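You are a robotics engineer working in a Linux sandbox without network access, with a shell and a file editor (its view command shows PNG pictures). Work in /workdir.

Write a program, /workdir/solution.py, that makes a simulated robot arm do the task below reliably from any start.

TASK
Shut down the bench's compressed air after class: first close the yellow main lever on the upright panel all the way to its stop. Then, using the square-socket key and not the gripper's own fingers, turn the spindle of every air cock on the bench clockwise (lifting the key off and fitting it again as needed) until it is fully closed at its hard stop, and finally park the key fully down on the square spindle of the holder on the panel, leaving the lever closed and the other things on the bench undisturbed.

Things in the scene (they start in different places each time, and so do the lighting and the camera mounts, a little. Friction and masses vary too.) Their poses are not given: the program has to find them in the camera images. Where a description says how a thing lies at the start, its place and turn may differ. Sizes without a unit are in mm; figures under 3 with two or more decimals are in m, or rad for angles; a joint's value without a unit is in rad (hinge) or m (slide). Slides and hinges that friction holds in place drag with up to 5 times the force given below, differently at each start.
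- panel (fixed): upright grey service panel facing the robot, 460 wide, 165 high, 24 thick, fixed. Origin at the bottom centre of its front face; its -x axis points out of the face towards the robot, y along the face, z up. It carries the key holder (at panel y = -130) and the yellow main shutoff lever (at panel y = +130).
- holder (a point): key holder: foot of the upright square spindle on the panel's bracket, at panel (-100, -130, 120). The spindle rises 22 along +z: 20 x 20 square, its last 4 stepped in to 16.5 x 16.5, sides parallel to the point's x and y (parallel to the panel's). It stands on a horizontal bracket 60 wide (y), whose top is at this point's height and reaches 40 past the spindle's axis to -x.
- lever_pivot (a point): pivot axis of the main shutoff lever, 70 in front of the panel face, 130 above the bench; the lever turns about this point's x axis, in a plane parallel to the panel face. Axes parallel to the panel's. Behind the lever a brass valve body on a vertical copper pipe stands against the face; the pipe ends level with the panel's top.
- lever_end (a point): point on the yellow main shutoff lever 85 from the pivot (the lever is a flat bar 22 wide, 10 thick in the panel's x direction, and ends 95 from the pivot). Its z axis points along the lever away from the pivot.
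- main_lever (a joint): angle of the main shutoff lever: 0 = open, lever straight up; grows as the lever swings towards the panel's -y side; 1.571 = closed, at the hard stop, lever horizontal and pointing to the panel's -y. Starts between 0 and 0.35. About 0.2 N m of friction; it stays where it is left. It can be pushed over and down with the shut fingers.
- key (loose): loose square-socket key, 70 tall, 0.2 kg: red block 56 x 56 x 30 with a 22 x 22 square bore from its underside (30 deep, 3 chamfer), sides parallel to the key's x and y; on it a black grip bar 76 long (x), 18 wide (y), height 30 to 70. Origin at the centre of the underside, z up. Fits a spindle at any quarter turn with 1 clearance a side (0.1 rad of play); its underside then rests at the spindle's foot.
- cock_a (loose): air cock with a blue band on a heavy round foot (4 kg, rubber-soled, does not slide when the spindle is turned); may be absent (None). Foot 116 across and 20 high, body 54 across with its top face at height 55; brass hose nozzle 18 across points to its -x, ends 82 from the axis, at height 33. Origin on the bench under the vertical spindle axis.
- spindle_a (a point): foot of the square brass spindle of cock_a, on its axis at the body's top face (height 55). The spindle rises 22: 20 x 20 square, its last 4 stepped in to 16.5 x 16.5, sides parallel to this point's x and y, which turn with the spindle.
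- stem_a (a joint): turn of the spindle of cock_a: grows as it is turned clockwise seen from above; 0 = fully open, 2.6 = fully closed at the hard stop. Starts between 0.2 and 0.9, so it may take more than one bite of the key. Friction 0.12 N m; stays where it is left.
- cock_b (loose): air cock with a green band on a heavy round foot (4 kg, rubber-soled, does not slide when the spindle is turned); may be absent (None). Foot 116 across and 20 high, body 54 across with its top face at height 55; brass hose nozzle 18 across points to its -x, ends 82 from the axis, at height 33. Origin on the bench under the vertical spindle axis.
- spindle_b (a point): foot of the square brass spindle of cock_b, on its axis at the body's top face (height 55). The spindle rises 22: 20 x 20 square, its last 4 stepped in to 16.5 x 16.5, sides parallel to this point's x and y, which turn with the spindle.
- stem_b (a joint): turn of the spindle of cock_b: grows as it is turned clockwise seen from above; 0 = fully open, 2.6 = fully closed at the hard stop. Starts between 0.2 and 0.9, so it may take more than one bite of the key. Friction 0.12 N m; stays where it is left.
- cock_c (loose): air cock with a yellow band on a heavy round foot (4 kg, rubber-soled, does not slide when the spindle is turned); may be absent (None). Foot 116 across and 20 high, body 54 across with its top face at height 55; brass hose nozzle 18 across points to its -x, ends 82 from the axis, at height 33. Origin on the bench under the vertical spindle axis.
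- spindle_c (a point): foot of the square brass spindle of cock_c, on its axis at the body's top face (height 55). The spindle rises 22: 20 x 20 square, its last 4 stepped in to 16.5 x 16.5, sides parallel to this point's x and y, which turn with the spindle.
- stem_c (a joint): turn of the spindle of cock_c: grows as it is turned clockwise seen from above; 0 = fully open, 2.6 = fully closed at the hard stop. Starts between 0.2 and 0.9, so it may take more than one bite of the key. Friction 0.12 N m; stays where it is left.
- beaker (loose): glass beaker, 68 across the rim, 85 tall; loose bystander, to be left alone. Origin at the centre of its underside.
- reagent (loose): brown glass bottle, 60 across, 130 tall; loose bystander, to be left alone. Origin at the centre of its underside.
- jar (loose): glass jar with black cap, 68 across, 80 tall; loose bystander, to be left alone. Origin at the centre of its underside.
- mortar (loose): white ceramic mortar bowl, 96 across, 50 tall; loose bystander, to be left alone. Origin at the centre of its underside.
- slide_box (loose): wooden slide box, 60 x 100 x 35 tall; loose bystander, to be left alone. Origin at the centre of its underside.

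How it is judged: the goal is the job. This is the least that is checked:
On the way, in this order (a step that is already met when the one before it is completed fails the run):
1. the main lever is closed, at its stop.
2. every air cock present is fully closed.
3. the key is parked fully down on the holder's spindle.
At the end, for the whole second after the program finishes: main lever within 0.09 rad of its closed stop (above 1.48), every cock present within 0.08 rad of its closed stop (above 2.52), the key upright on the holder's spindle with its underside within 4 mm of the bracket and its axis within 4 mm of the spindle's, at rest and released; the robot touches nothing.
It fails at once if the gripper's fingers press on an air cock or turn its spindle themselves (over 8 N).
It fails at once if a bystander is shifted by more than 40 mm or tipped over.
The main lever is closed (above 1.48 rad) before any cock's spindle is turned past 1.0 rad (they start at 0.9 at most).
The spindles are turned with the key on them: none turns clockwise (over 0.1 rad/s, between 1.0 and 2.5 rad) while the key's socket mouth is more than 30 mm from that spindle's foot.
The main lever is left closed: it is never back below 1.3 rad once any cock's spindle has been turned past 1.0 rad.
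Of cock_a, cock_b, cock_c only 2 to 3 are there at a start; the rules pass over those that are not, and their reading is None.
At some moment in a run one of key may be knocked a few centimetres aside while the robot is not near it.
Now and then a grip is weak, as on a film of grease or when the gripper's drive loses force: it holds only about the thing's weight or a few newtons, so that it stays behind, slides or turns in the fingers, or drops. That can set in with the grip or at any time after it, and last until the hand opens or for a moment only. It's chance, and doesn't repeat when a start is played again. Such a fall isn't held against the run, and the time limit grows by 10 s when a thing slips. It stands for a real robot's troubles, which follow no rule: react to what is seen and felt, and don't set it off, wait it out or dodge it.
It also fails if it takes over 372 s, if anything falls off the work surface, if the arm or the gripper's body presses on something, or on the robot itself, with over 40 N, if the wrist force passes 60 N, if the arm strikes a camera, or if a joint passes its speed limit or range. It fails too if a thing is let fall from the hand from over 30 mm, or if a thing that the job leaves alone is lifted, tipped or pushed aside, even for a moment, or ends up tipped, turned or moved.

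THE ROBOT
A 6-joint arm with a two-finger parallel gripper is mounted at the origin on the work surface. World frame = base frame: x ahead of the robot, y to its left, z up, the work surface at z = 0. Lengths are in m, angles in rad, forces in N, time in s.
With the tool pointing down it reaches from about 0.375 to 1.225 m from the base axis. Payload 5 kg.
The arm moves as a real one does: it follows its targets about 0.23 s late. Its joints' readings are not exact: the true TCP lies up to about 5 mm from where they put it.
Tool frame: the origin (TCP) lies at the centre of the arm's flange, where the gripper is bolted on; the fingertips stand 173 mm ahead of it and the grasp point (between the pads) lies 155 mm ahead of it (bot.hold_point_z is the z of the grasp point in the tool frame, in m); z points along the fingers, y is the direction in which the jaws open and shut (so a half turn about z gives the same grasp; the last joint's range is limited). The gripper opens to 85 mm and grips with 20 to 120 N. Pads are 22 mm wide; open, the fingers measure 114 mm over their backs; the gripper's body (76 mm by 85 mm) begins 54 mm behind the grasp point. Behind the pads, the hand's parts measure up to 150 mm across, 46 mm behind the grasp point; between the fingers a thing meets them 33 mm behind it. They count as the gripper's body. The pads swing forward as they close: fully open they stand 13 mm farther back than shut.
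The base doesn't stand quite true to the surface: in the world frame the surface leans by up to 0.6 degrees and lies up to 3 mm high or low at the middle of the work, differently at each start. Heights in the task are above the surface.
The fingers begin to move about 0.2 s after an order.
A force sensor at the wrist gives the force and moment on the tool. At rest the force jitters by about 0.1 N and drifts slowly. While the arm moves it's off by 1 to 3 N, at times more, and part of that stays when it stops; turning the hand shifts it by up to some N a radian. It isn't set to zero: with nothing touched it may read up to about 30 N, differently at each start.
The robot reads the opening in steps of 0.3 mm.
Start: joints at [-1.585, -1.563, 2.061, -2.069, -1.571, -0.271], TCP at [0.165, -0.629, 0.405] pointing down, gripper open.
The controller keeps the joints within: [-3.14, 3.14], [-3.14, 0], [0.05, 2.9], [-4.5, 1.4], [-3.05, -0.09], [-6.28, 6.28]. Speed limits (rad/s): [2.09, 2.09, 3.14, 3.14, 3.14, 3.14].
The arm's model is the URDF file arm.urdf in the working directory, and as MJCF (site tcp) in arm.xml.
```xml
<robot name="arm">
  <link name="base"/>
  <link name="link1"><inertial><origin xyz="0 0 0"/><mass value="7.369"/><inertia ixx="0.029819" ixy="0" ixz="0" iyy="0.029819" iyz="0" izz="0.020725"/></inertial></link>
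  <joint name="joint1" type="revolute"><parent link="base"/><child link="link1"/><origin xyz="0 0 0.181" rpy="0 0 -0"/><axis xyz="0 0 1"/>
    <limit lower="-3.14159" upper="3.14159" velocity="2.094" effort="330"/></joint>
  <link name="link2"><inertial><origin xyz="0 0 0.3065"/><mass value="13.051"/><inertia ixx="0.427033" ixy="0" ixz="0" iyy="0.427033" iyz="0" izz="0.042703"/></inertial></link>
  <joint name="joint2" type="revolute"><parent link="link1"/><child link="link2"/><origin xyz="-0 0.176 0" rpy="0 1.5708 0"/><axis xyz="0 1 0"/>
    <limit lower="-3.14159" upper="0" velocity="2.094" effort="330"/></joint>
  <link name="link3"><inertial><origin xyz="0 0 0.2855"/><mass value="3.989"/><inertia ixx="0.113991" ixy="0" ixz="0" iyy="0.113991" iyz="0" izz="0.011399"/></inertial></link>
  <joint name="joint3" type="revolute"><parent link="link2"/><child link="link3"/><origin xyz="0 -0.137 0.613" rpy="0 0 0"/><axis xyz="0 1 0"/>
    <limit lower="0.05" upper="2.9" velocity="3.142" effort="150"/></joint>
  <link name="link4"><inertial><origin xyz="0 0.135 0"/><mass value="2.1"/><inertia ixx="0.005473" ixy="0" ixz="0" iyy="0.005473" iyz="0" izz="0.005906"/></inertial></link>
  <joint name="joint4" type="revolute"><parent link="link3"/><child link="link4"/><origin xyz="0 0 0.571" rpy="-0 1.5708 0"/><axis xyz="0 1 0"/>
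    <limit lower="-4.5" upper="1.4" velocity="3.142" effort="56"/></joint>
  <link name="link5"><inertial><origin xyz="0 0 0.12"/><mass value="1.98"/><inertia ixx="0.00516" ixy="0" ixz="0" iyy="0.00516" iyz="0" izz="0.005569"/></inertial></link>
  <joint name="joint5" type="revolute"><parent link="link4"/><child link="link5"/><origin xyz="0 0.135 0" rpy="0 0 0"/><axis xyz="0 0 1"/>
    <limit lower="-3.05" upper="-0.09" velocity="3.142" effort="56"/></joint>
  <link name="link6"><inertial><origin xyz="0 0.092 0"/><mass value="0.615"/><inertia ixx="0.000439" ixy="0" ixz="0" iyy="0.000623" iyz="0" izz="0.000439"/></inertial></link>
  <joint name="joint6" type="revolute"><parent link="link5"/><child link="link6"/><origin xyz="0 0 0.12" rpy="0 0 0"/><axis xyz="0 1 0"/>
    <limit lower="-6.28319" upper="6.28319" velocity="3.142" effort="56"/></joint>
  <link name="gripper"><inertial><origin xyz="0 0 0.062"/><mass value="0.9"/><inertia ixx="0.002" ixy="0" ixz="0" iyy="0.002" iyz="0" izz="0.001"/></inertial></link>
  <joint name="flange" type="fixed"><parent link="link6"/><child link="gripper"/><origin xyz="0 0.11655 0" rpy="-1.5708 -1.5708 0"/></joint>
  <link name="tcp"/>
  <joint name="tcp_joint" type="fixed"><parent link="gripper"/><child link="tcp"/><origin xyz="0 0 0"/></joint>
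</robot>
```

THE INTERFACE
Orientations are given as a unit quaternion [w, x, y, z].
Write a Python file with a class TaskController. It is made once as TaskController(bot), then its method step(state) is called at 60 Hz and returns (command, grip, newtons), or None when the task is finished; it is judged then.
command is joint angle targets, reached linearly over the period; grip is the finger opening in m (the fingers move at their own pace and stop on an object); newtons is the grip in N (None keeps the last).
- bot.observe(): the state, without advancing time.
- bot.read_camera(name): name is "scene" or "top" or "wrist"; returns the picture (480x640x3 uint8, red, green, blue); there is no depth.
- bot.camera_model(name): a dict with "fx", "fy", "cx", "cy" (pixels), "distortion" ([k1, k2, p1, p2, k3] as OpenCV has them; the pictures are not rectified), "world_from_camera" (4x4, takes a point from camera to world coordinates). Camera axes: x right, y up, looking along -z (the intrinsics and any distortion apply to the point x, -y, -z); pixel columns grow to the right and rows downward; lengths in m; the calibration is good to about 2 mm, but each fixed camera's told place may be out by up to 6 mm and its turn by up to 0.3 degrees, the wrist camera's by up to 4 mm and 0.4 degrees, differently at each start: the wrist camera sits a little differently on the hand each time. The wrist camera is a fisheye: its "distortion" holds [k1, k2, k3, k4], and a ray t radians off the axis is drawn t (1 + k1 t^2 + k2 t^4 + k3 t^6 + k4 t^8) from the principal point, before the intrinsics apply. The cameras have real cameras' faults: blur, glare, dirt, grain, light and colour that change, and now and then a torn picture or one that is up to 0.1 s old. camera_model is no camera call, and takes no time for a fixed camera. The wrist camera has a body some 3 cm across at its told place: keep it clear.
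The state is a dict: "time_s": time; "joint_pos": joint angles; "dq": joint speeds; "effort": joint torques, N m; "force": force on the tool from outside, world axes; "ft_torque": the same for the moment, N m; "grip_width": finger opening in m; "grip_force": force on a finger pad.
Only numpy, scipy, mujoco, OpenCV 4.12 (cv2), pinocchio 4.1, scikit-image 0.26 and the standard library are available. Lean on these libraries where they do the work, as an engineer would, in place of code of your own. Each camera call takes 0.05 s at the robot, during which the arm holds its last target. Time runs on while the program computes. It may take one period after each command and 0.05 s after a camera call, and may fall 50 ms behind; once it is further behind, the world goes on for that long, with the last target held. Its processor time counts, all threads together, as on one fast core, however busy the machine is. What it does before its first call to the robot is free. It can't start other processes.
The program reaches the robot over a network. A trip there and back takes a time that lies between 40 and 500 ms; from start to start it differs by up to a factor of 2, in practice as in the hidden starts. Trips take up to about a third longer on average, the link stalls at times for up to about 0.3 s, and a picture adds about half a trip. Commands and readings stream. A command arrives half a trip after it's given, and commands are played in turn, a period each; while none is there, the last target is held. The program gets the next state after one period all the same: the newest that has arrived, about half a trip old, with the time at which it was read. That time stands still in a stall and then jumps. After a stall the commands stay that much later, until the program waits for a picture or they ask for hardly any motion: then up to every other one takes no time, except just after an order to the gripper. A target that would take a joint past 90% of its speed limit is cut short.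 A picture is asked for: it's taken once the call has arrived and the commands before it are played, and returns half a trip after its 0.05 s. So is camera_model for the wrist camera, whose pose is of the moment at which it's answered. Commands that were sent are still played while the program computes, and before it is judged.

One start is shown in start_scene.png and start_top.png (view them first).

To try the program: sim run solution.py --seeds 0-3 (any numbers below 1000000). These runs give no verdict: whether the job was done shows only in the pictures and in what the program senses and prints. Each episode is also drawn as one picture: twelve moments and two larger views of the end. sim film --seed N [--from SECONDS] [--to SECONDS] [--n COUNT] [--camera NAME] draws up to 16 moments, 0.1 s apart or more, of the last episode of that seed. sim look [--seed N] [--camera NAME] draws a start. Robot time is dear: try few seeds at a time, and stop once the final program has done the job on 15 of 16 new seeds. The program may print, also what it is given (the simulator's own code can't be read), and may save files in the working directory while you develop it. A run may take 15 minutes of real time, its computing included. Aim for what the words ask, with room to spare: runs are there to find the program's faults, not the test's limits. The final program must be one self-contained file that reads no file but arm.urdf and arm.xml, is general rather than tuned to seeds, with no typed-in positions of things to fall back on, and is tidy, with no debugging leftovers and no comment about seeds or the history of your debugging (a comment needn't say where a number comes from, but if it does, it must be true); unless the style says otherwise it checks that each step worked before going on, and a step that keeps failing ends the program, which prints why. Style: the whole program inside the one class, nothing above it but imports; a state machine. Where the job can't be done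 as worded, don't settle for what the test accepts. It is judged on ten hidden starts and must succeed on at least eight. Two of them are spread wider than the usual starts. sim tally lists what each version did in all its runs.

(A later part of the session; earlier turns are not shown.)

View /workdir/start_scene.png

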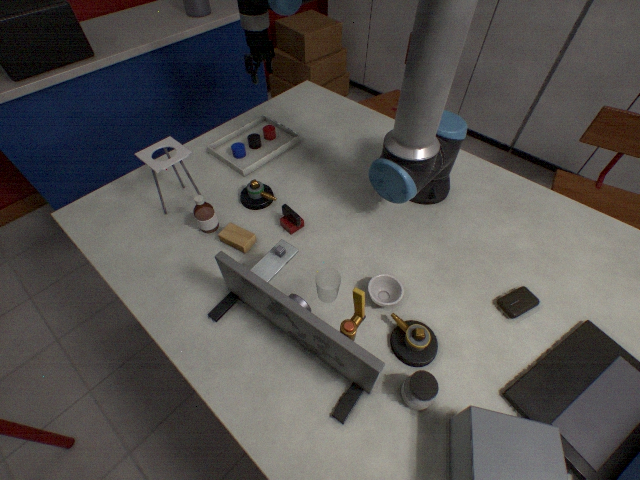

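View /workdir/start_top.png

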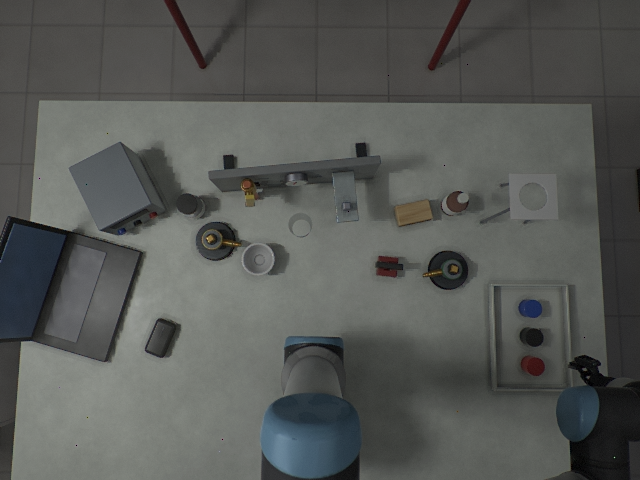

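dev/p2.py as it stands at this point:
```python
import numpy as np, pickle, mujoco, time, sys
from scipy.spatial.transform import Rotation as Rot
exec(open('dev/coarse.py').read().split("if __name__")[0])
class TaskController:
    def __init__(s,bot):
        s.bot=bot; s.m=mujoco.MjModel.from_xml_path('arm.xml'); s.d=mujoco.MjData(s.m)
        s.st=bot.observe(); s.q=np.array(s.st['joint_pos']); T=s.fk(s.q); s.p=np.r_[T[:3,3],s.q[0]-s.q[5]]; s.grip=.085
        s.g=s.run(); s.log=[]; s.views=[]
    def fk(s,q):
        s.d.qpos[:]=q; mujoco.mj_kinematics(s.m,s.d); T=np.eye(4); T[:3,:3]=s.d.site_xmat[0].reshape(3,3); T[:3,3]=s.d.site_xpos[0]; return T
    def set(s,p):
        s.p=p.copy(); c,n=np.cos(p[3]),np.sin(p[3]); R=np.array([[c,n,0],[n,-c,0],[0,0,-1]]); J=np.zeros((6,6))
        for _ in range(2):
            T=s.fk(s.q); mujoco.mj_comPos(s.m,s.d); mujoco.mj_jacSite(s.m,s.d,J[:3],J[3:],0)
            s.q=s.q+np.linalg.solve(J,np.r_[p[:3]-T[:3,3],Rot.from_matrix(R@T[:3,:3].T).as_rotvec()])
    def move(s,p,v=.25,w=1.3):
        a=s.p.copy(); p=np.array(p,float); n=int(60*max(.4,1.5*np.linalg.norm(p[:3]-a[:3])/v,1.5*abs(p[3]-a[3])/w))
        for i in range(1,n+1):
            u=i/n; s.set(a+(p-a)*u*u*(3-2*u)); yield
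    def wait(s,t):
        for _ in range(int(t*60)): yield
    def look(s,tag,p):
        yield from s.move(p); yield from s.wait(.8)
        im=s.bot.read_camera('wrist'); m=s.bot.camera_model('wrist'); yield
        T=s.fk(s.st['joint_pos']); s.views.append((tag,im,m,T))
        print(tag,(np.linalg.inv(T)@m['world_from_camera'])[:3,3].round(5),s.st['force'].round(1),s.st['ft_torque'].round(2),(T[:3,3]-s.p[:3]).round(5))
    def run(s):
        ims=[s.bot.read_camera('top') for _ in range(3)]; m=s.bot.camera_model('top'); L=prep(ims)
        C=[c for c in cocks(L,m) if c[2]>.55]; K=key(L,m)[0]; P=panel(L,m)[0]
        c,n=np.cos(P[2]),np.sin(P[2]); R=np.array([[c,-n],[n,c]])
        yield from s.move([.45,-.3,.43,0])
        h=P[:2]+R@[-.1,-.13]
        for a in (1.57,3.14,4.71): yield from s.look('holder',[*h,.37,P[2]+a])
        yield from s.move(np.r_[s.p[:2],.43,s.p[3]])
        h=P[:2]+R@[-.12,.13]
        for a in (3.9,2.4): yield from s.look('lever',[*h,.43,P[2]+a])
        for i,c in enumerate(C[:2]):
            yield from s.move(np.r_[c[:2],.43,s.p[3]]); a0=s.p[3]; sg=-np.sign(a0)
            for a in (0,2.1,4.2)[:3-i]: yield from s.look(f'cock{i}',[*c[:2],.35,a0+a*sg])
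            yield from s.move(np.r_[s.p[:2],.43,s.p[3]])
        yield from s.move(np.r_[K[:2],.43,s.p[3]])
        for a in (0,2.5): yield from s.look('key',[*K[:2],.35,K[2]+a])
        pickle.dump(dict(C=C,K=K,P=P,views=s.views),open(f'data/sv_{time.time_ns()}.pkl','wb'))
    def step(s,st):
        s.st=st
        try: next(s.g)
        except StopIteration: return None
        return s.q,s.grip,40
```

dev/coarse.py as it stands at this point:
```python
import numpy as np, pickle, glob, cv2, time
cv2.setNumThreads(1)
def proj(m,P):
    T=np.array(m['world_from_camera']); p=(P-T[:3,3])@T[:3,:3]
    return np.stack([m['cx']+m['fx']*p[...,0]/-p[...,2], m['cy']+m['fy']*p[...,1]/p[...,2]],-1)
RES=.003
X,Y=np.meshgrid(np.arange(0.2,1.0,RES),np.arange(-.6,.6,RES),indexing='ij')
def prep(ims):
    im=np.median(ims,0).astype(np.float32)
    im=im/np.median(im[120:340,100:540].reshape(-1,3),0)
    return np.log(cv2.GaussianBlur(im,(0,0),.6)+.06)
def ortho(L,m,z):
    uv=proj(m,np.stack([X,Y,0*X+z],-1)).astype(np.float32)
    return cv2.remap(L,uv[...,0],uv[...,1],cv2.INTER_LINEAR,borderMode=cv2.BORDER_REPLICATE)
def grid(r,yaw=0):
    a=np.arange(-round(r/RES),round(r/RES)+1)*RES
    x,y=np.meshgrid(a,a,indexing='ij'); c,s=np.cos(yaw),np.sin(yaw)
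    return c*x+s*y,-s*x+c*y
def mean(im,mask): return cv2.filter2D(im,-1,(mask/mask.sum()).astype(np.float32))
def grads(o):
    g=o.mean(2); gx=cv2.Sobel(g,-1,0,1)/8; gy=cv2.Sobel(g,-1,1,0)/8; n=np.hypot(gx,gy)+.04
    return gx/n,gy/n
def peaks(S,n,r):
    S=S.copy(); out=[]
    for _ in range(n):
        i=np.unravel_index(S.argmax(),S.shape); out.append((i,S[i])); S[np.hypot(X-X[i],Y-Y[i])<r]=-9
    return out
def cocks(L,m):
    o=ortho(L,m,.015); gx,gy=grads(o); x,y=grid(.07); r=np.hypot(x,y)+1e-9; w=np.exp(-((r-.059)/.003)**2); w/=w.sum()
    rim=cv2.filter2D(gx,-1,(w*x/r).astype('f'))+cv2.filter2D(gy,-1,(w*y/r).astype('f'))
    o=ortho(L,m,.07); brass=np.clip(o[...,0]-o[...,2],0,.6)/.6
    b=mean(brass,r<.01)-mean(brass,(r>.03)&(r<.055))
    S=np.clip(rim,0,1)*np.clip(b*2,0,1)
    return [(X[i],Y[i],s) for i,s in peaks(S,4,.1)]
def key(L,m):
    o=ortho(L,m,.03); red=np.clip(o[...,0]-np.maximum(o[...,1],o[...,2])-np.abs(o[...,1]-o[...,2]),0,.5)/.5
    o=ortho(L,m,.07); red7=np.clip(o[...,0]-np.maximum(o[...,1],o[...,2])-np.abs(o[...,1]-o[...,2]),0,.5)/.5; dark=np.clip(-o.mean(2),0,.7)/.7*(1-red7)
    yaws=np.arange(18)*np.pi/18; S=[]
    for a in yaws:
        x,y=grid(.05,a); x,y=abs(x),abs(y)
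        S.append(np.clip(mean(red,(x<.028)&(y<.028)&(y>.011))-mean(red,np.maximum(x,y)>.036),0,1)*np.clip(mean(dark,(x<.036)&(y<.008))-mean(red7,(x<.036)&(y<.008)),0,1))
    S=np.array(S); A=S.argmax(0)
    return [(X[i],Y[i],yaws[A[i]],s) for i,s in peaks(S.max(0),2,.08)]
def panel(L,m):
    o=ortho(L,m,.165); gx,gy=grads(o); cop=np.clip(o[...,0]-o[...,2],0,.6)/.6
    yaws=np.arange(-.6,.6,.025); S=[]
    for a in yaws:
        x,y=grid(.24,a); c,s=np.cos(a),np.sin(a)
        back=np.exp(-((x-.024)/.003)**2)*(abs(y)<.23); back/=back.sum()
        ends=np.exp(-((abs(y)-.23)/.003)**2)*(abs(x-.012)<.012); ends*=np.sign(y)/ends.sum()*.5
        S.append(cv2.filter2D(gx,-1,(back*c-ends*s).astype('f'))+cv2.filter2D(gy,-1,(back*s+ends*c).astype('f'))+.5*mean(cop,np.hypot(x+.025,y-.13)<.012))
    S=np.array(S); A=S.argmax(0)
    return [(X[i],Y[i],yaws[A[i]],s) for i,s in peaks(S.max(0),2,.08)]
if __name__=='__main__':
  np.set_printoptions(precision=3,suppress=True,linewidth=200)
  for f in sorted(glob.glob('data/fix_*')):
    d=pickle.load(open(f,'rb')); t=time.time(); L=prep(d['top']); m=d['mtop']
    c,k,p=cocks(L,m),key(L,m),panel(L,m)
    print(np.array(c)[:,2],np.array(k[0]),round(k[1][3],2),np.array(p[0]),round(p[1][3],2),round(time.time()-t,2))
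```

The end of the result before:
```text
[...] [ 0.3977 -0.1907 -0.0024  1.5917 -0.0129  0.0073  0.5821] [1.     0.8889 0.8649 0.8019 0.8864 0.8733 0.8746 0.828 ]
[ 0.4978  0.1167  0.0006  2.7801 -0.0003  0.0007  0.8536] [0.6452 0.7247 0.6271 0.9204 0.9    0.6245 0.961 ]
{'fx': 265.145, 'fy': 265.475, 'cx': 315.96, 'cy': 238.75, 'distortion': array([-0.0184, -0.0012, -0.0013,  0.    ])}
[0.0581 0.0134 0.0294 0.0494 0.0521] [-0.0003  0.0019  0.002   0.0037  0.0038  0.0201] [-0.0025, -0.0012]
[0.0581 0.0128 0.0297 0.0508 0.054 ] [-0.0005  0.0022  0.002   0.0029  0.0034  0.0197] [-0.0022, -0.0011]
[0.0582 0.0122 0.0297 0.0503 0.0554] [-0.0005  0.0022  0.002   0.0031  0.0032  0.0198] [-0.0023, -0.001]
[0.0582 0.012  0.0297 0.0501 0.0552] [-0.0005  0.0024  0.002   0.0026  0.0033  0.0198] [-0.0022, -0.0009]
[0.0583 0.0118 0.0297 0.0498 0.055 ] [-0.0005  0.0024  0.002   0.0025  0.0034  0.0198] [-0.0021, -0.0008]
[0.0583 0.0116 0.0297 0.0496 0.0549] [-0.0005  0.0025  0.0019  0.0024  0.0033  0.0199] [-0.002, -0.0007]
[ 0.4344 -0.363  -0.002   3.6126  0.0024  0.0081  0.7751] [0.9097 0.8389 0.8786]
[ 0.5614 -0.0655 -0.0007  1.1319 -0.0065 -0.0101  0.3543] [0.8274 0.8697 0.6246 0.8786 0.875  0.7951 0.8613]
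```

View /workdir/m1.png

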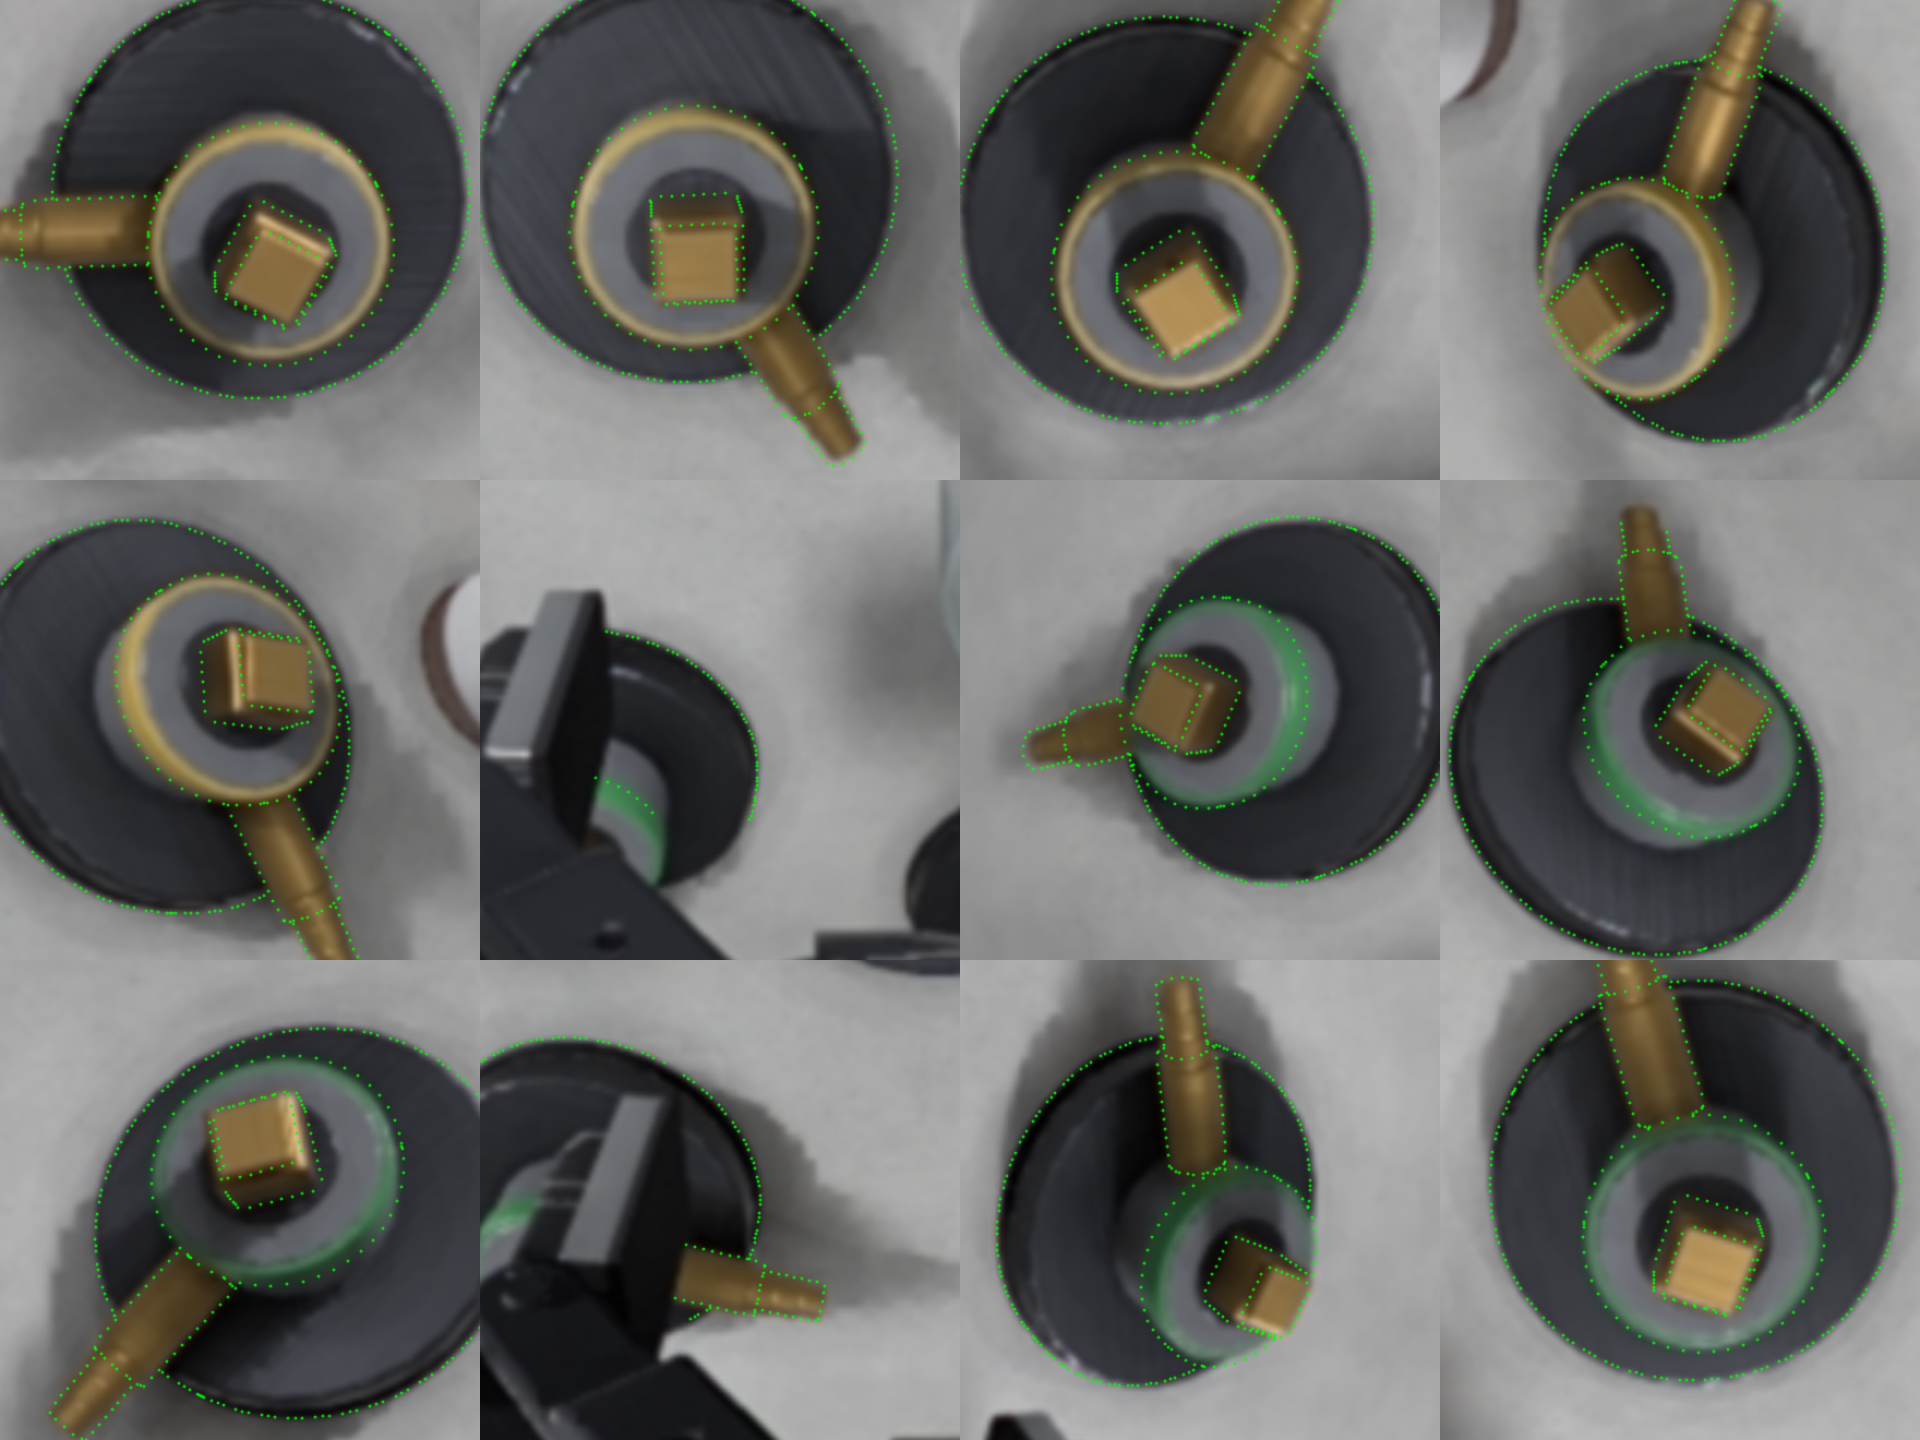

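```bash
cd /workdir; python - <<'E'
s=open('dev/coarse.py').read()
a=s.index('def panel'); b=s.index("if __name__")
s=s[:a]+'''def panel(L,m):
    top=ortho(L,m,.165); gx,gy=grads(top); cop=np.clip(top[...,0]-top[...,2],0,.6)/.6; bx,by=grads(ortho(L,m,.12)); fx,fy=grads(ortho(L,m,0))
    yaws=np.arange(-.6,.6,.03); S=[]
    for a in yaws:
        x,y=grid(.24,a); c,s=np.cos(a),np.sin(a); w=.0025
        S.append(mean(gx*c+gy*s,(abs(x-.024)<w)*(abs(y)<.23))+.5*mean(abs(gy*c-gx*s),(abs(abs(y)-.23)<w)*(abs(x-.012)<.012))
          +mean(abs(by*c-bx*s),(abs(abs(y+.13)-.03)<w)*(abs(x+.07)<.07))+.5*mean(abs(bx*c+by*s),(abs(x+.14)<w)*(abs(y+.13)<.03))
          +mean(cop,np.hypot(x+.025,y-.13)<.014))
    S=np.array(S); A=S.argmax(0)
    return [(X[i],Y[i],yaws[A[i]],s) for i,s in peaks(S.max(0),2,.02)]
if __name__=='__main__':
  np.set_printoptions(precision=3,suppress=True,linewidth=200)
  for f in sorted(glob.glob('data/fix_*')):
    d=pickle.load(open(f,'rb')); t=time.time(); L=prep(d['top']); m=d['mtop']
    c,k,p=cocks(L,m),key(L,m),panel(L,m); P=p[0]; R=np.array([[np.cos(P[2]),-np.sin(P[2])],[np.sin(P[2]),np.cos(P[2])]])
    print(np.array(P),round(p[1][3],2),'key',(np.array(k[0][:2])-P[:2])@R,round(k[0][2]-P[2],2),'cocks',*[(np.array(q[:2])-P[:2])@R for q in c if q[2]>.55],round(time.time()-t,2))
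'''
open('dev/coarse.py','w').write(s)
E
python dev/coarse.py
```

```text
[ 0.629  0.126 -0.06   2.585] 2.21 key [-0.094  0.217] 0.06 cocks [-0.042 -0.396] [-0.217 -0.335] [-0.133 -0.029] 1.89
[ 0.695 -0.12   0.03   2.515] 2.08 key [-0.213  0.006] -0.03 cocks [-0.317 -0.165] [-0.253  0.17 ] 1.92
[ 0.698 -0.018  0.09   2.904] 2.47 key [-0.296  0.358] 1.13 cocks [-0.294 -0.317] [-0.142 -0.038] 1.75
[0.632 0.066 0.    2.72 ] 2.1 key [-0.138 -0.258] 1.75 cocks [-0.237  0.15 ] [-0.102  0.018] 1.75
[0.653 0.024 0.03  2.671] 2.67 key [-0.182  0.153] 1.54 cocks [-0.244 -0.329] [-0.201 -0.111] 1.81
[0.695 0.114 0.09  2.625] 2.54 key [-0.178 -0.201] 2.0 cocks [-0.221 -0.01 ] [-0.294 -0.254] [-0.176  0.188] 1.87
[ 0.698 -0.009 -0.06   2.012] 1.92 key [-0.192  0.247] 1.28 cocks [-0.224  0.119] [-0.213 -0.163] [-0.305 -0.274] 2.06
[ 0.659 -0.132 -0.12   2.149] 2.15 key [-0.273 -0.217] 1.69 cocks [-0.223 -0.081] [-0.285  0.331] [-0.166  0.476] 1.88
[ 0.659 -0.075  0.     2.098] 1.87 key [-0.186  0.387] 0.52 cocks [-0.282 -0.216] [-0.21   0.159] 2.27
[0.626 0.129 0.12  2.455] 2.39 key [-0.187 -0.249] 1.97 cocks [-0.356 -0.395] [-0.139  0.029] [-0.115  0.198] 2.11
[ 0.623 -0.108  0.     2.124] 1.95 key [-0.108 -0.276] 1.22 cocks [-0.237  0.288] [-0.132 -0.03 ] [-0.114  0.396] 2.01
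[ 0.674 -0.036 -0.06   2.25 ] 2.03 key [-0.26  -0.175] 1.81 cocks [-0.149  0.177] [-0.164 -0.025] 1.92
[0.668 0.09  0.09  2.837] 2.55 key [-0.117  0.101] 0.78 cocks [-0.243  0.209] [-0.265 -0.304] 1.72
[0.716 0.057 0.    2.739] 2.27 key [-0.354 -0.402] 2.27 cocks [-0.216 -0.222] [-0.255  0.012] [-0.198  0.159] 1.9
```

```bash
cd /workdir; mkdir -p looks; for s in $(seq 100 199); do p=$(sim look --seed $s --camera top | awk '{print $2}'); mv $p looks/$s.png; done; cat > dev/t3.py <<'E'
import sys; sys.path.insert(0,'dev')
from coarse import *
from multiprocessing import Pool
ms=[pickle.load(open(f,'rb'))['mtop'] for f in sorted(glob.glob('data/fix_*'))]; m=dict(ms[0]); m['world_from_camera']=np.mean([q['world_from_camera'] for q in ms],0)
def one(s):
    L=prep([cv2.imread(f'looks/{s}.png')[...,::-1]]); c,k,p=cocks(L,m),key(L,m),panel(L,m); P=p[0]; R=np.array([[np.cos(P[2]),-np.sin(P[2])],[np.sin(P[2]),np.cos(P[2])]])
    return s,P,(np.array(k[0][:2])-P[:2])@R,[(np.array(q[:2])-P[:2])@R for q in c if q[2]>.55],[q[2] for q in c],k,c
r=Pool(4).map(one,range(100,200)); pickle.dump(r,open('data/stat.pkl','wb'))
im=np.full((700,1300,3),255,'uint8'); f=lambda p:(int(650-p[1]*1000),int(150-p[0]*1000))
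for a,b in [((0,-.23),(.024,.23)),((-.14,-.16),(0,-.1)),((-.075,.035),(-.065,.14))]: cv2.rectangle(im,f(a),f(b),(0,0,0),1)
for s,P,k,c,sc,kk,_ in r:
    cv2.circle(im,f(k),3,(0,0,255),-1); cv2.putText(im,str(s),f(k),0,.3,(0,0,255))
    for q in c: cv2.circle(im,f(q),3,(255,0,0),-1); cv2.putText(im,str(s),f(q),0,.3,(255,0,0))
    if any(.42<x<.66 for x in sc) or kk[0][3]<2.5*kk[1][3] or P[3]<1.8: print(s,np.round(sc,2),np.round([kk[0][3],kk[1][3],P[3]],2))
print(np.min([x[1] for x in r],0),np.max([x[1] for x in r],0))
cv2.imwrite('m3.png',im)
E
OMP_NUM_THREADS=1 python dev/t3.py
```

View /workdir/m3.png

```text
105 [0.82 0.81 0.79 0.45] [0.71 0.12 2.58]
110 [0.83 0.8  0.26 0.21] [0.16 0.12 2.67]
115 [0.81 0.8  0.23 0.22] [0.24 0.11 2.53]
116 [0.76 0.64 0.23 0.15] [0.08 0.01 2.06]
122 [0.8  0.63 0.45 0.27] [0.63 0.04 2.11]
123 [0.82 0.81 0.75 0.35] [0.16 0.09 2.45]
126 [0.83 0.79 0.32 0.11] [0.12 0.07 2.18]
129 [0.82 0.81 0.76 0.26] [0.21 0.1  2.01]
132 [0.79 0.65 0.55 0.27] [0.76 0.11 2.84]
133 [0.81 0.81 0.64 0.42] [0.65 0.1  2.37]
136 [0.81 0.8  0.78 0.23] [0.22 0.14 2.17]
138 [0.83 0.82 0.8  0.42] [0.77 0.12 2.1 ]
139 [0.81 0.8  0.8  0.43] [0.44 0.14 2.13]
140 [0.82 0.58 0.49 0.34] [0.8  0.1  2.82]
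144 [0.83 0.8  0.49 0.32] [0.53 0.09 2.25]
147 [0.82 0.81 0.79 0.43] [0.73 0.11 2.72]
149 [0.84 0.82 0.65 0.31] [0.53 0.12 2.93]
153 [0.82 0.81 0.79 0.36] [0.21 0.11 2.49]
158 [0.8  0.65 0.27 0.21] [0.12 0.05 2.57]
173 [0.79 0.64 0.37 0.32] [0.75 0.17 2.69]
178 [0.81 0.72 0.66 0.3 ] [0.69 0.09 2.48]
187 [0.81 0.81 0.73 0.3 ] [0.15 0.11 2.28]
191 [0.82 0.81 0.76 0.29] [0.17 0.1  2.59]
[ 0.404      -0.45       -0.24        1.83713657] [0.734      0.159      0.27       2.94507986]
```

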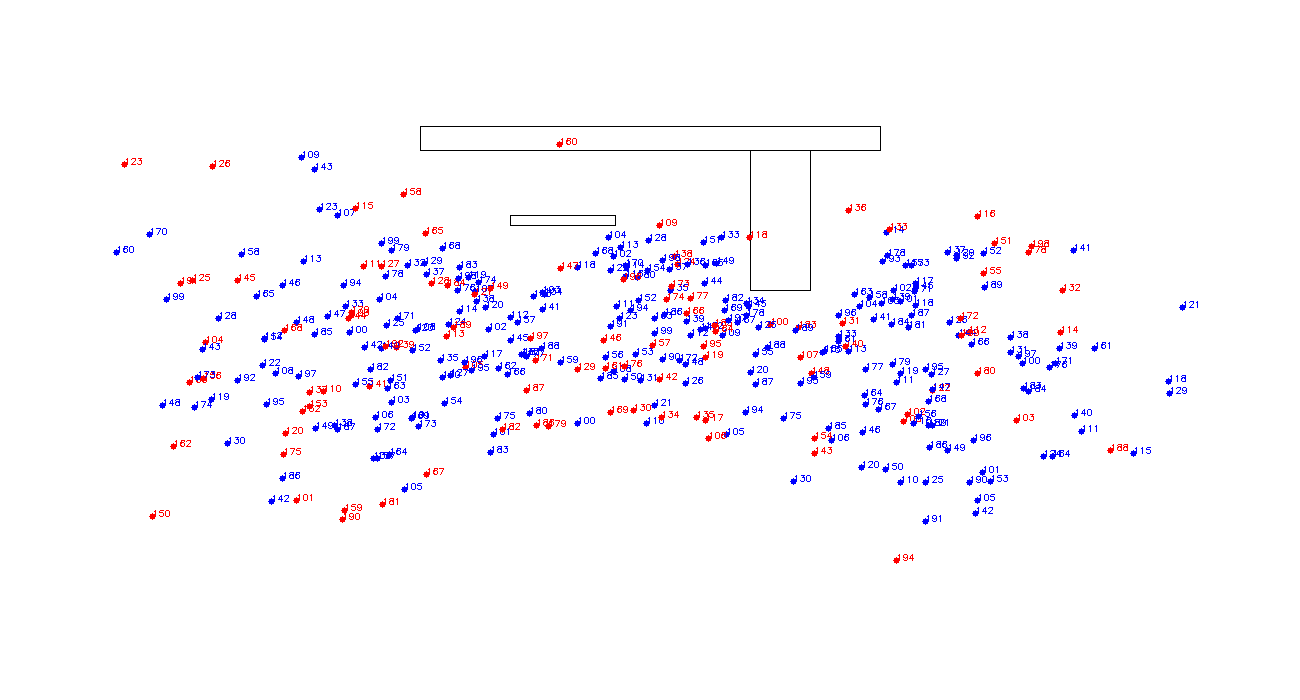

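```bash
cd /workdir; cat > dev/mk.py <<'E'
import cv2,numpy as np,sys
ims=[]
for s in sys.argv[2:]:
    i=cv2.imread(f'looks/{s}.png')[130:330,150:500].astype('f'); i=(i/np.median(i)*150).clip(0,255).astype('uint8'); i=cv2.resize(i,(630,360),interpolation=cv2.INTER_CUBIC); cv2.putText(i,s,(5,25),0,.8,(0,0,255),2); ims.append(i)
cv2.imwrite(sys.argv[1],np.vstack([np.hstack(ims[i:i+3]) for i in range(0,len(ims),3)]))
E
python dev/mk.py m1.png 104 168 102 113 128 133 134 145 118 182 178 109; python dev/mk.py m2.png 160 116 122 126 132 140 144 158 110 187 191 123
```

View /workdir/m1.png

View /workdir/m2.png

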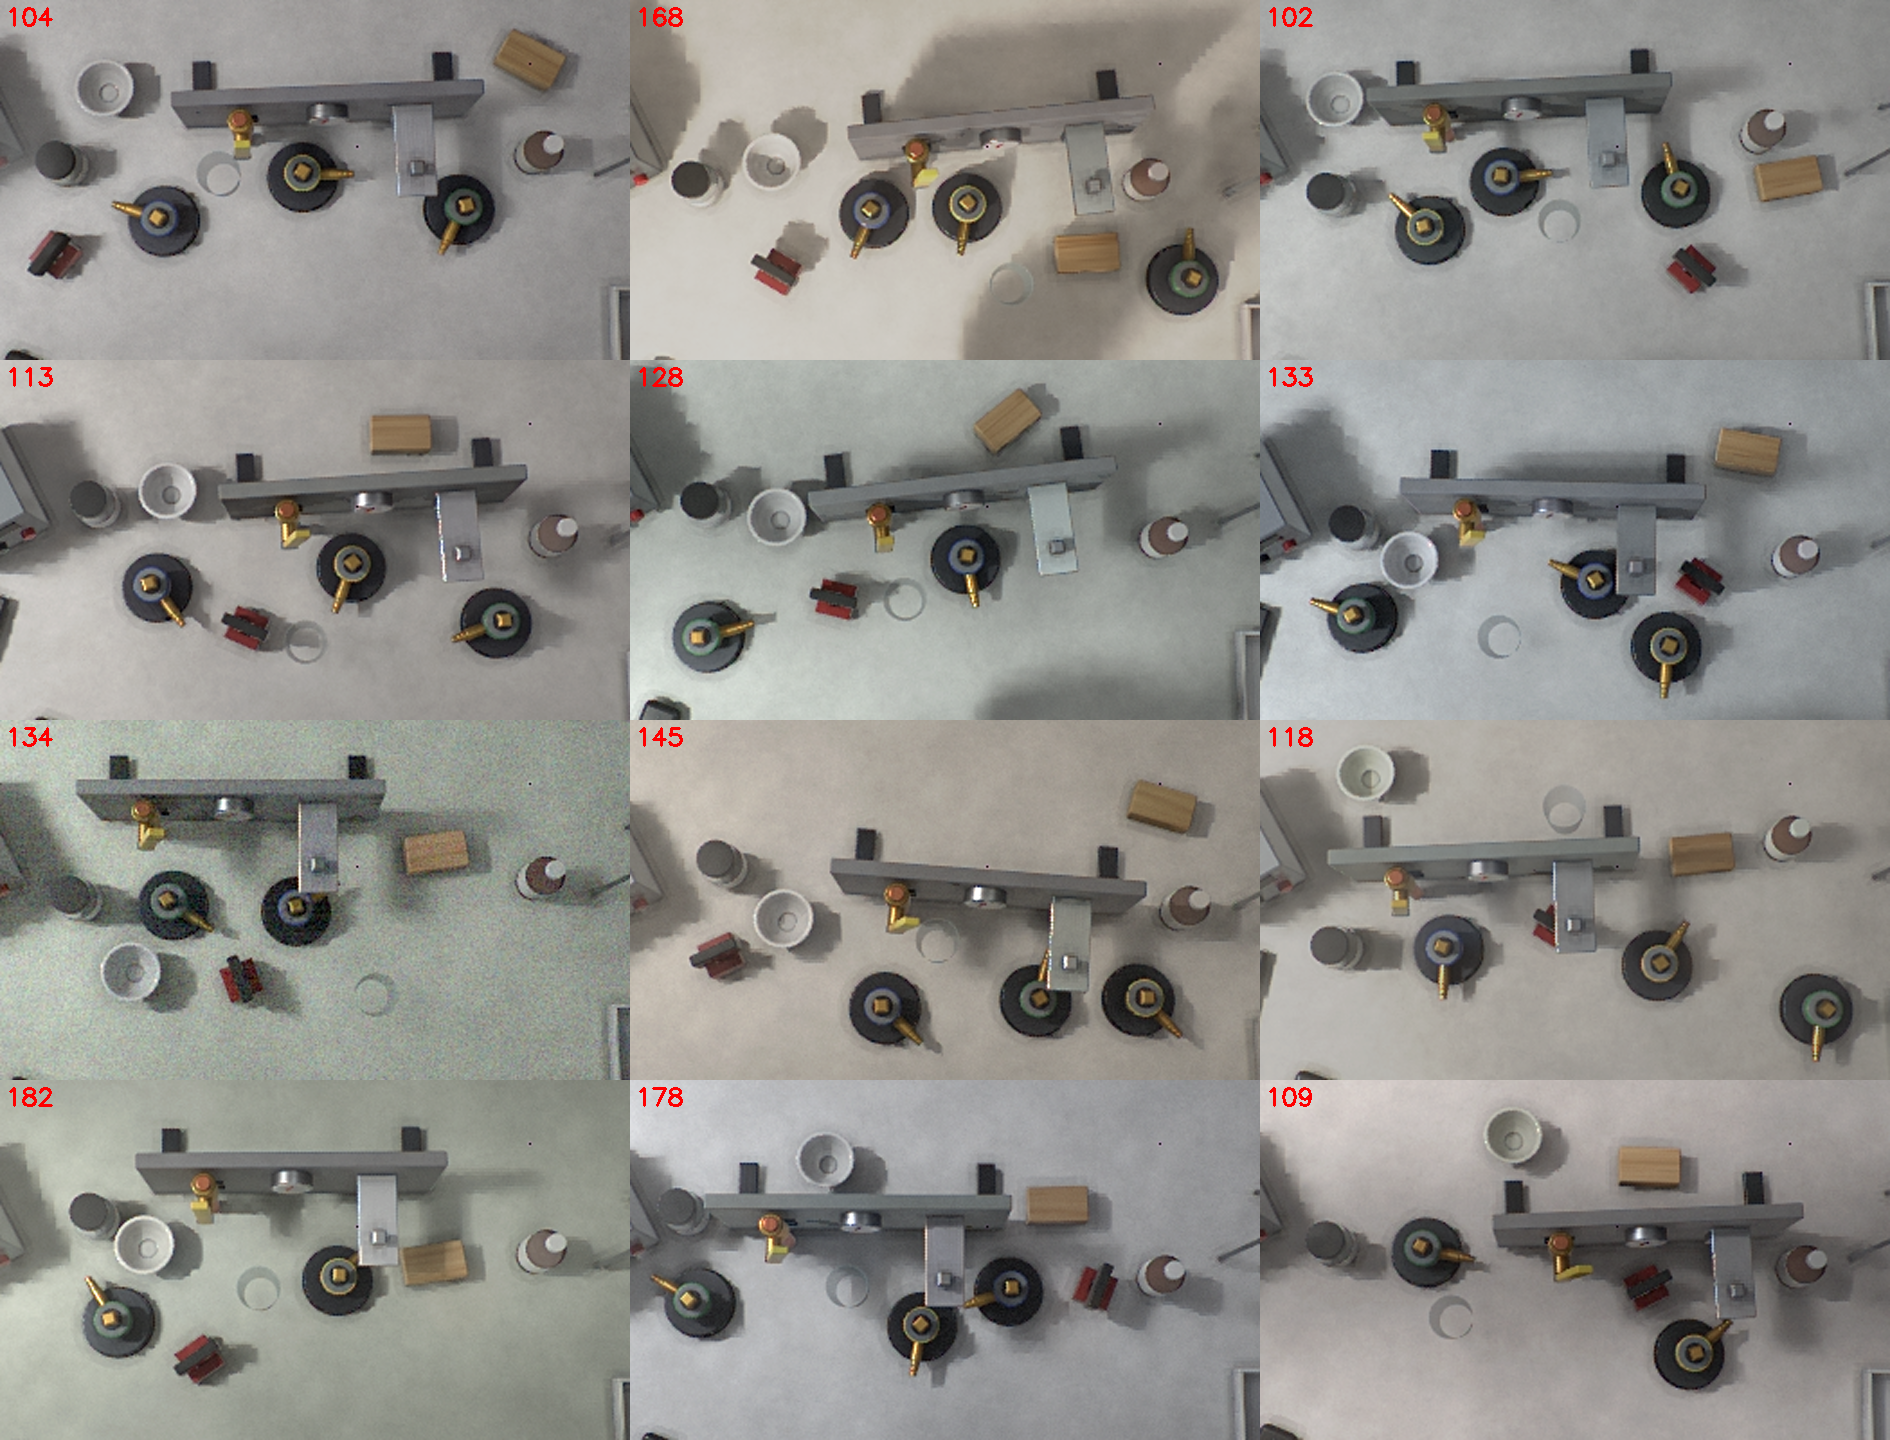

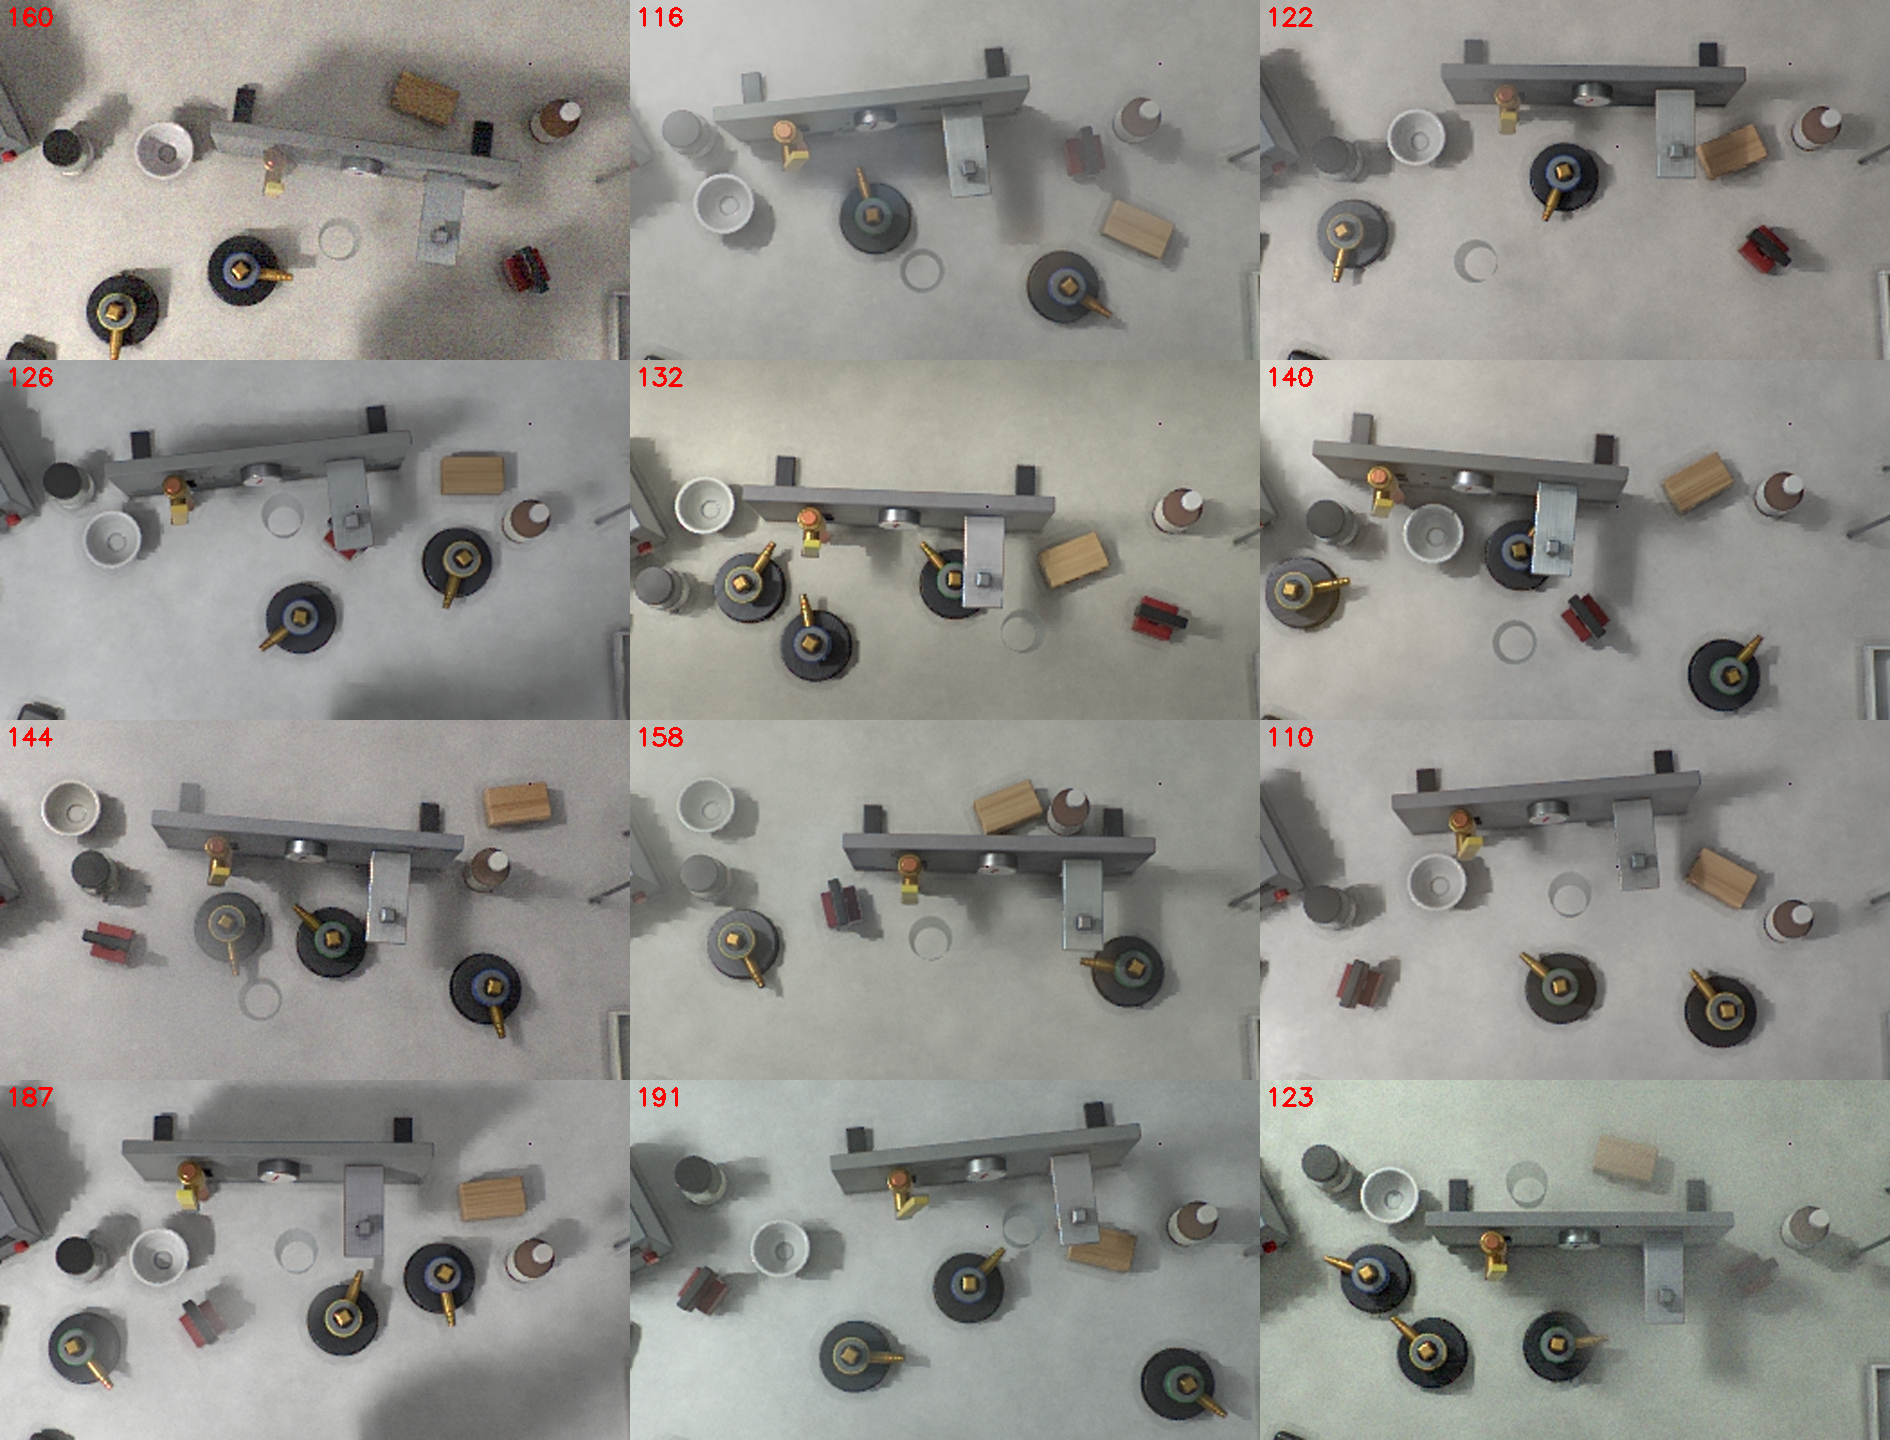

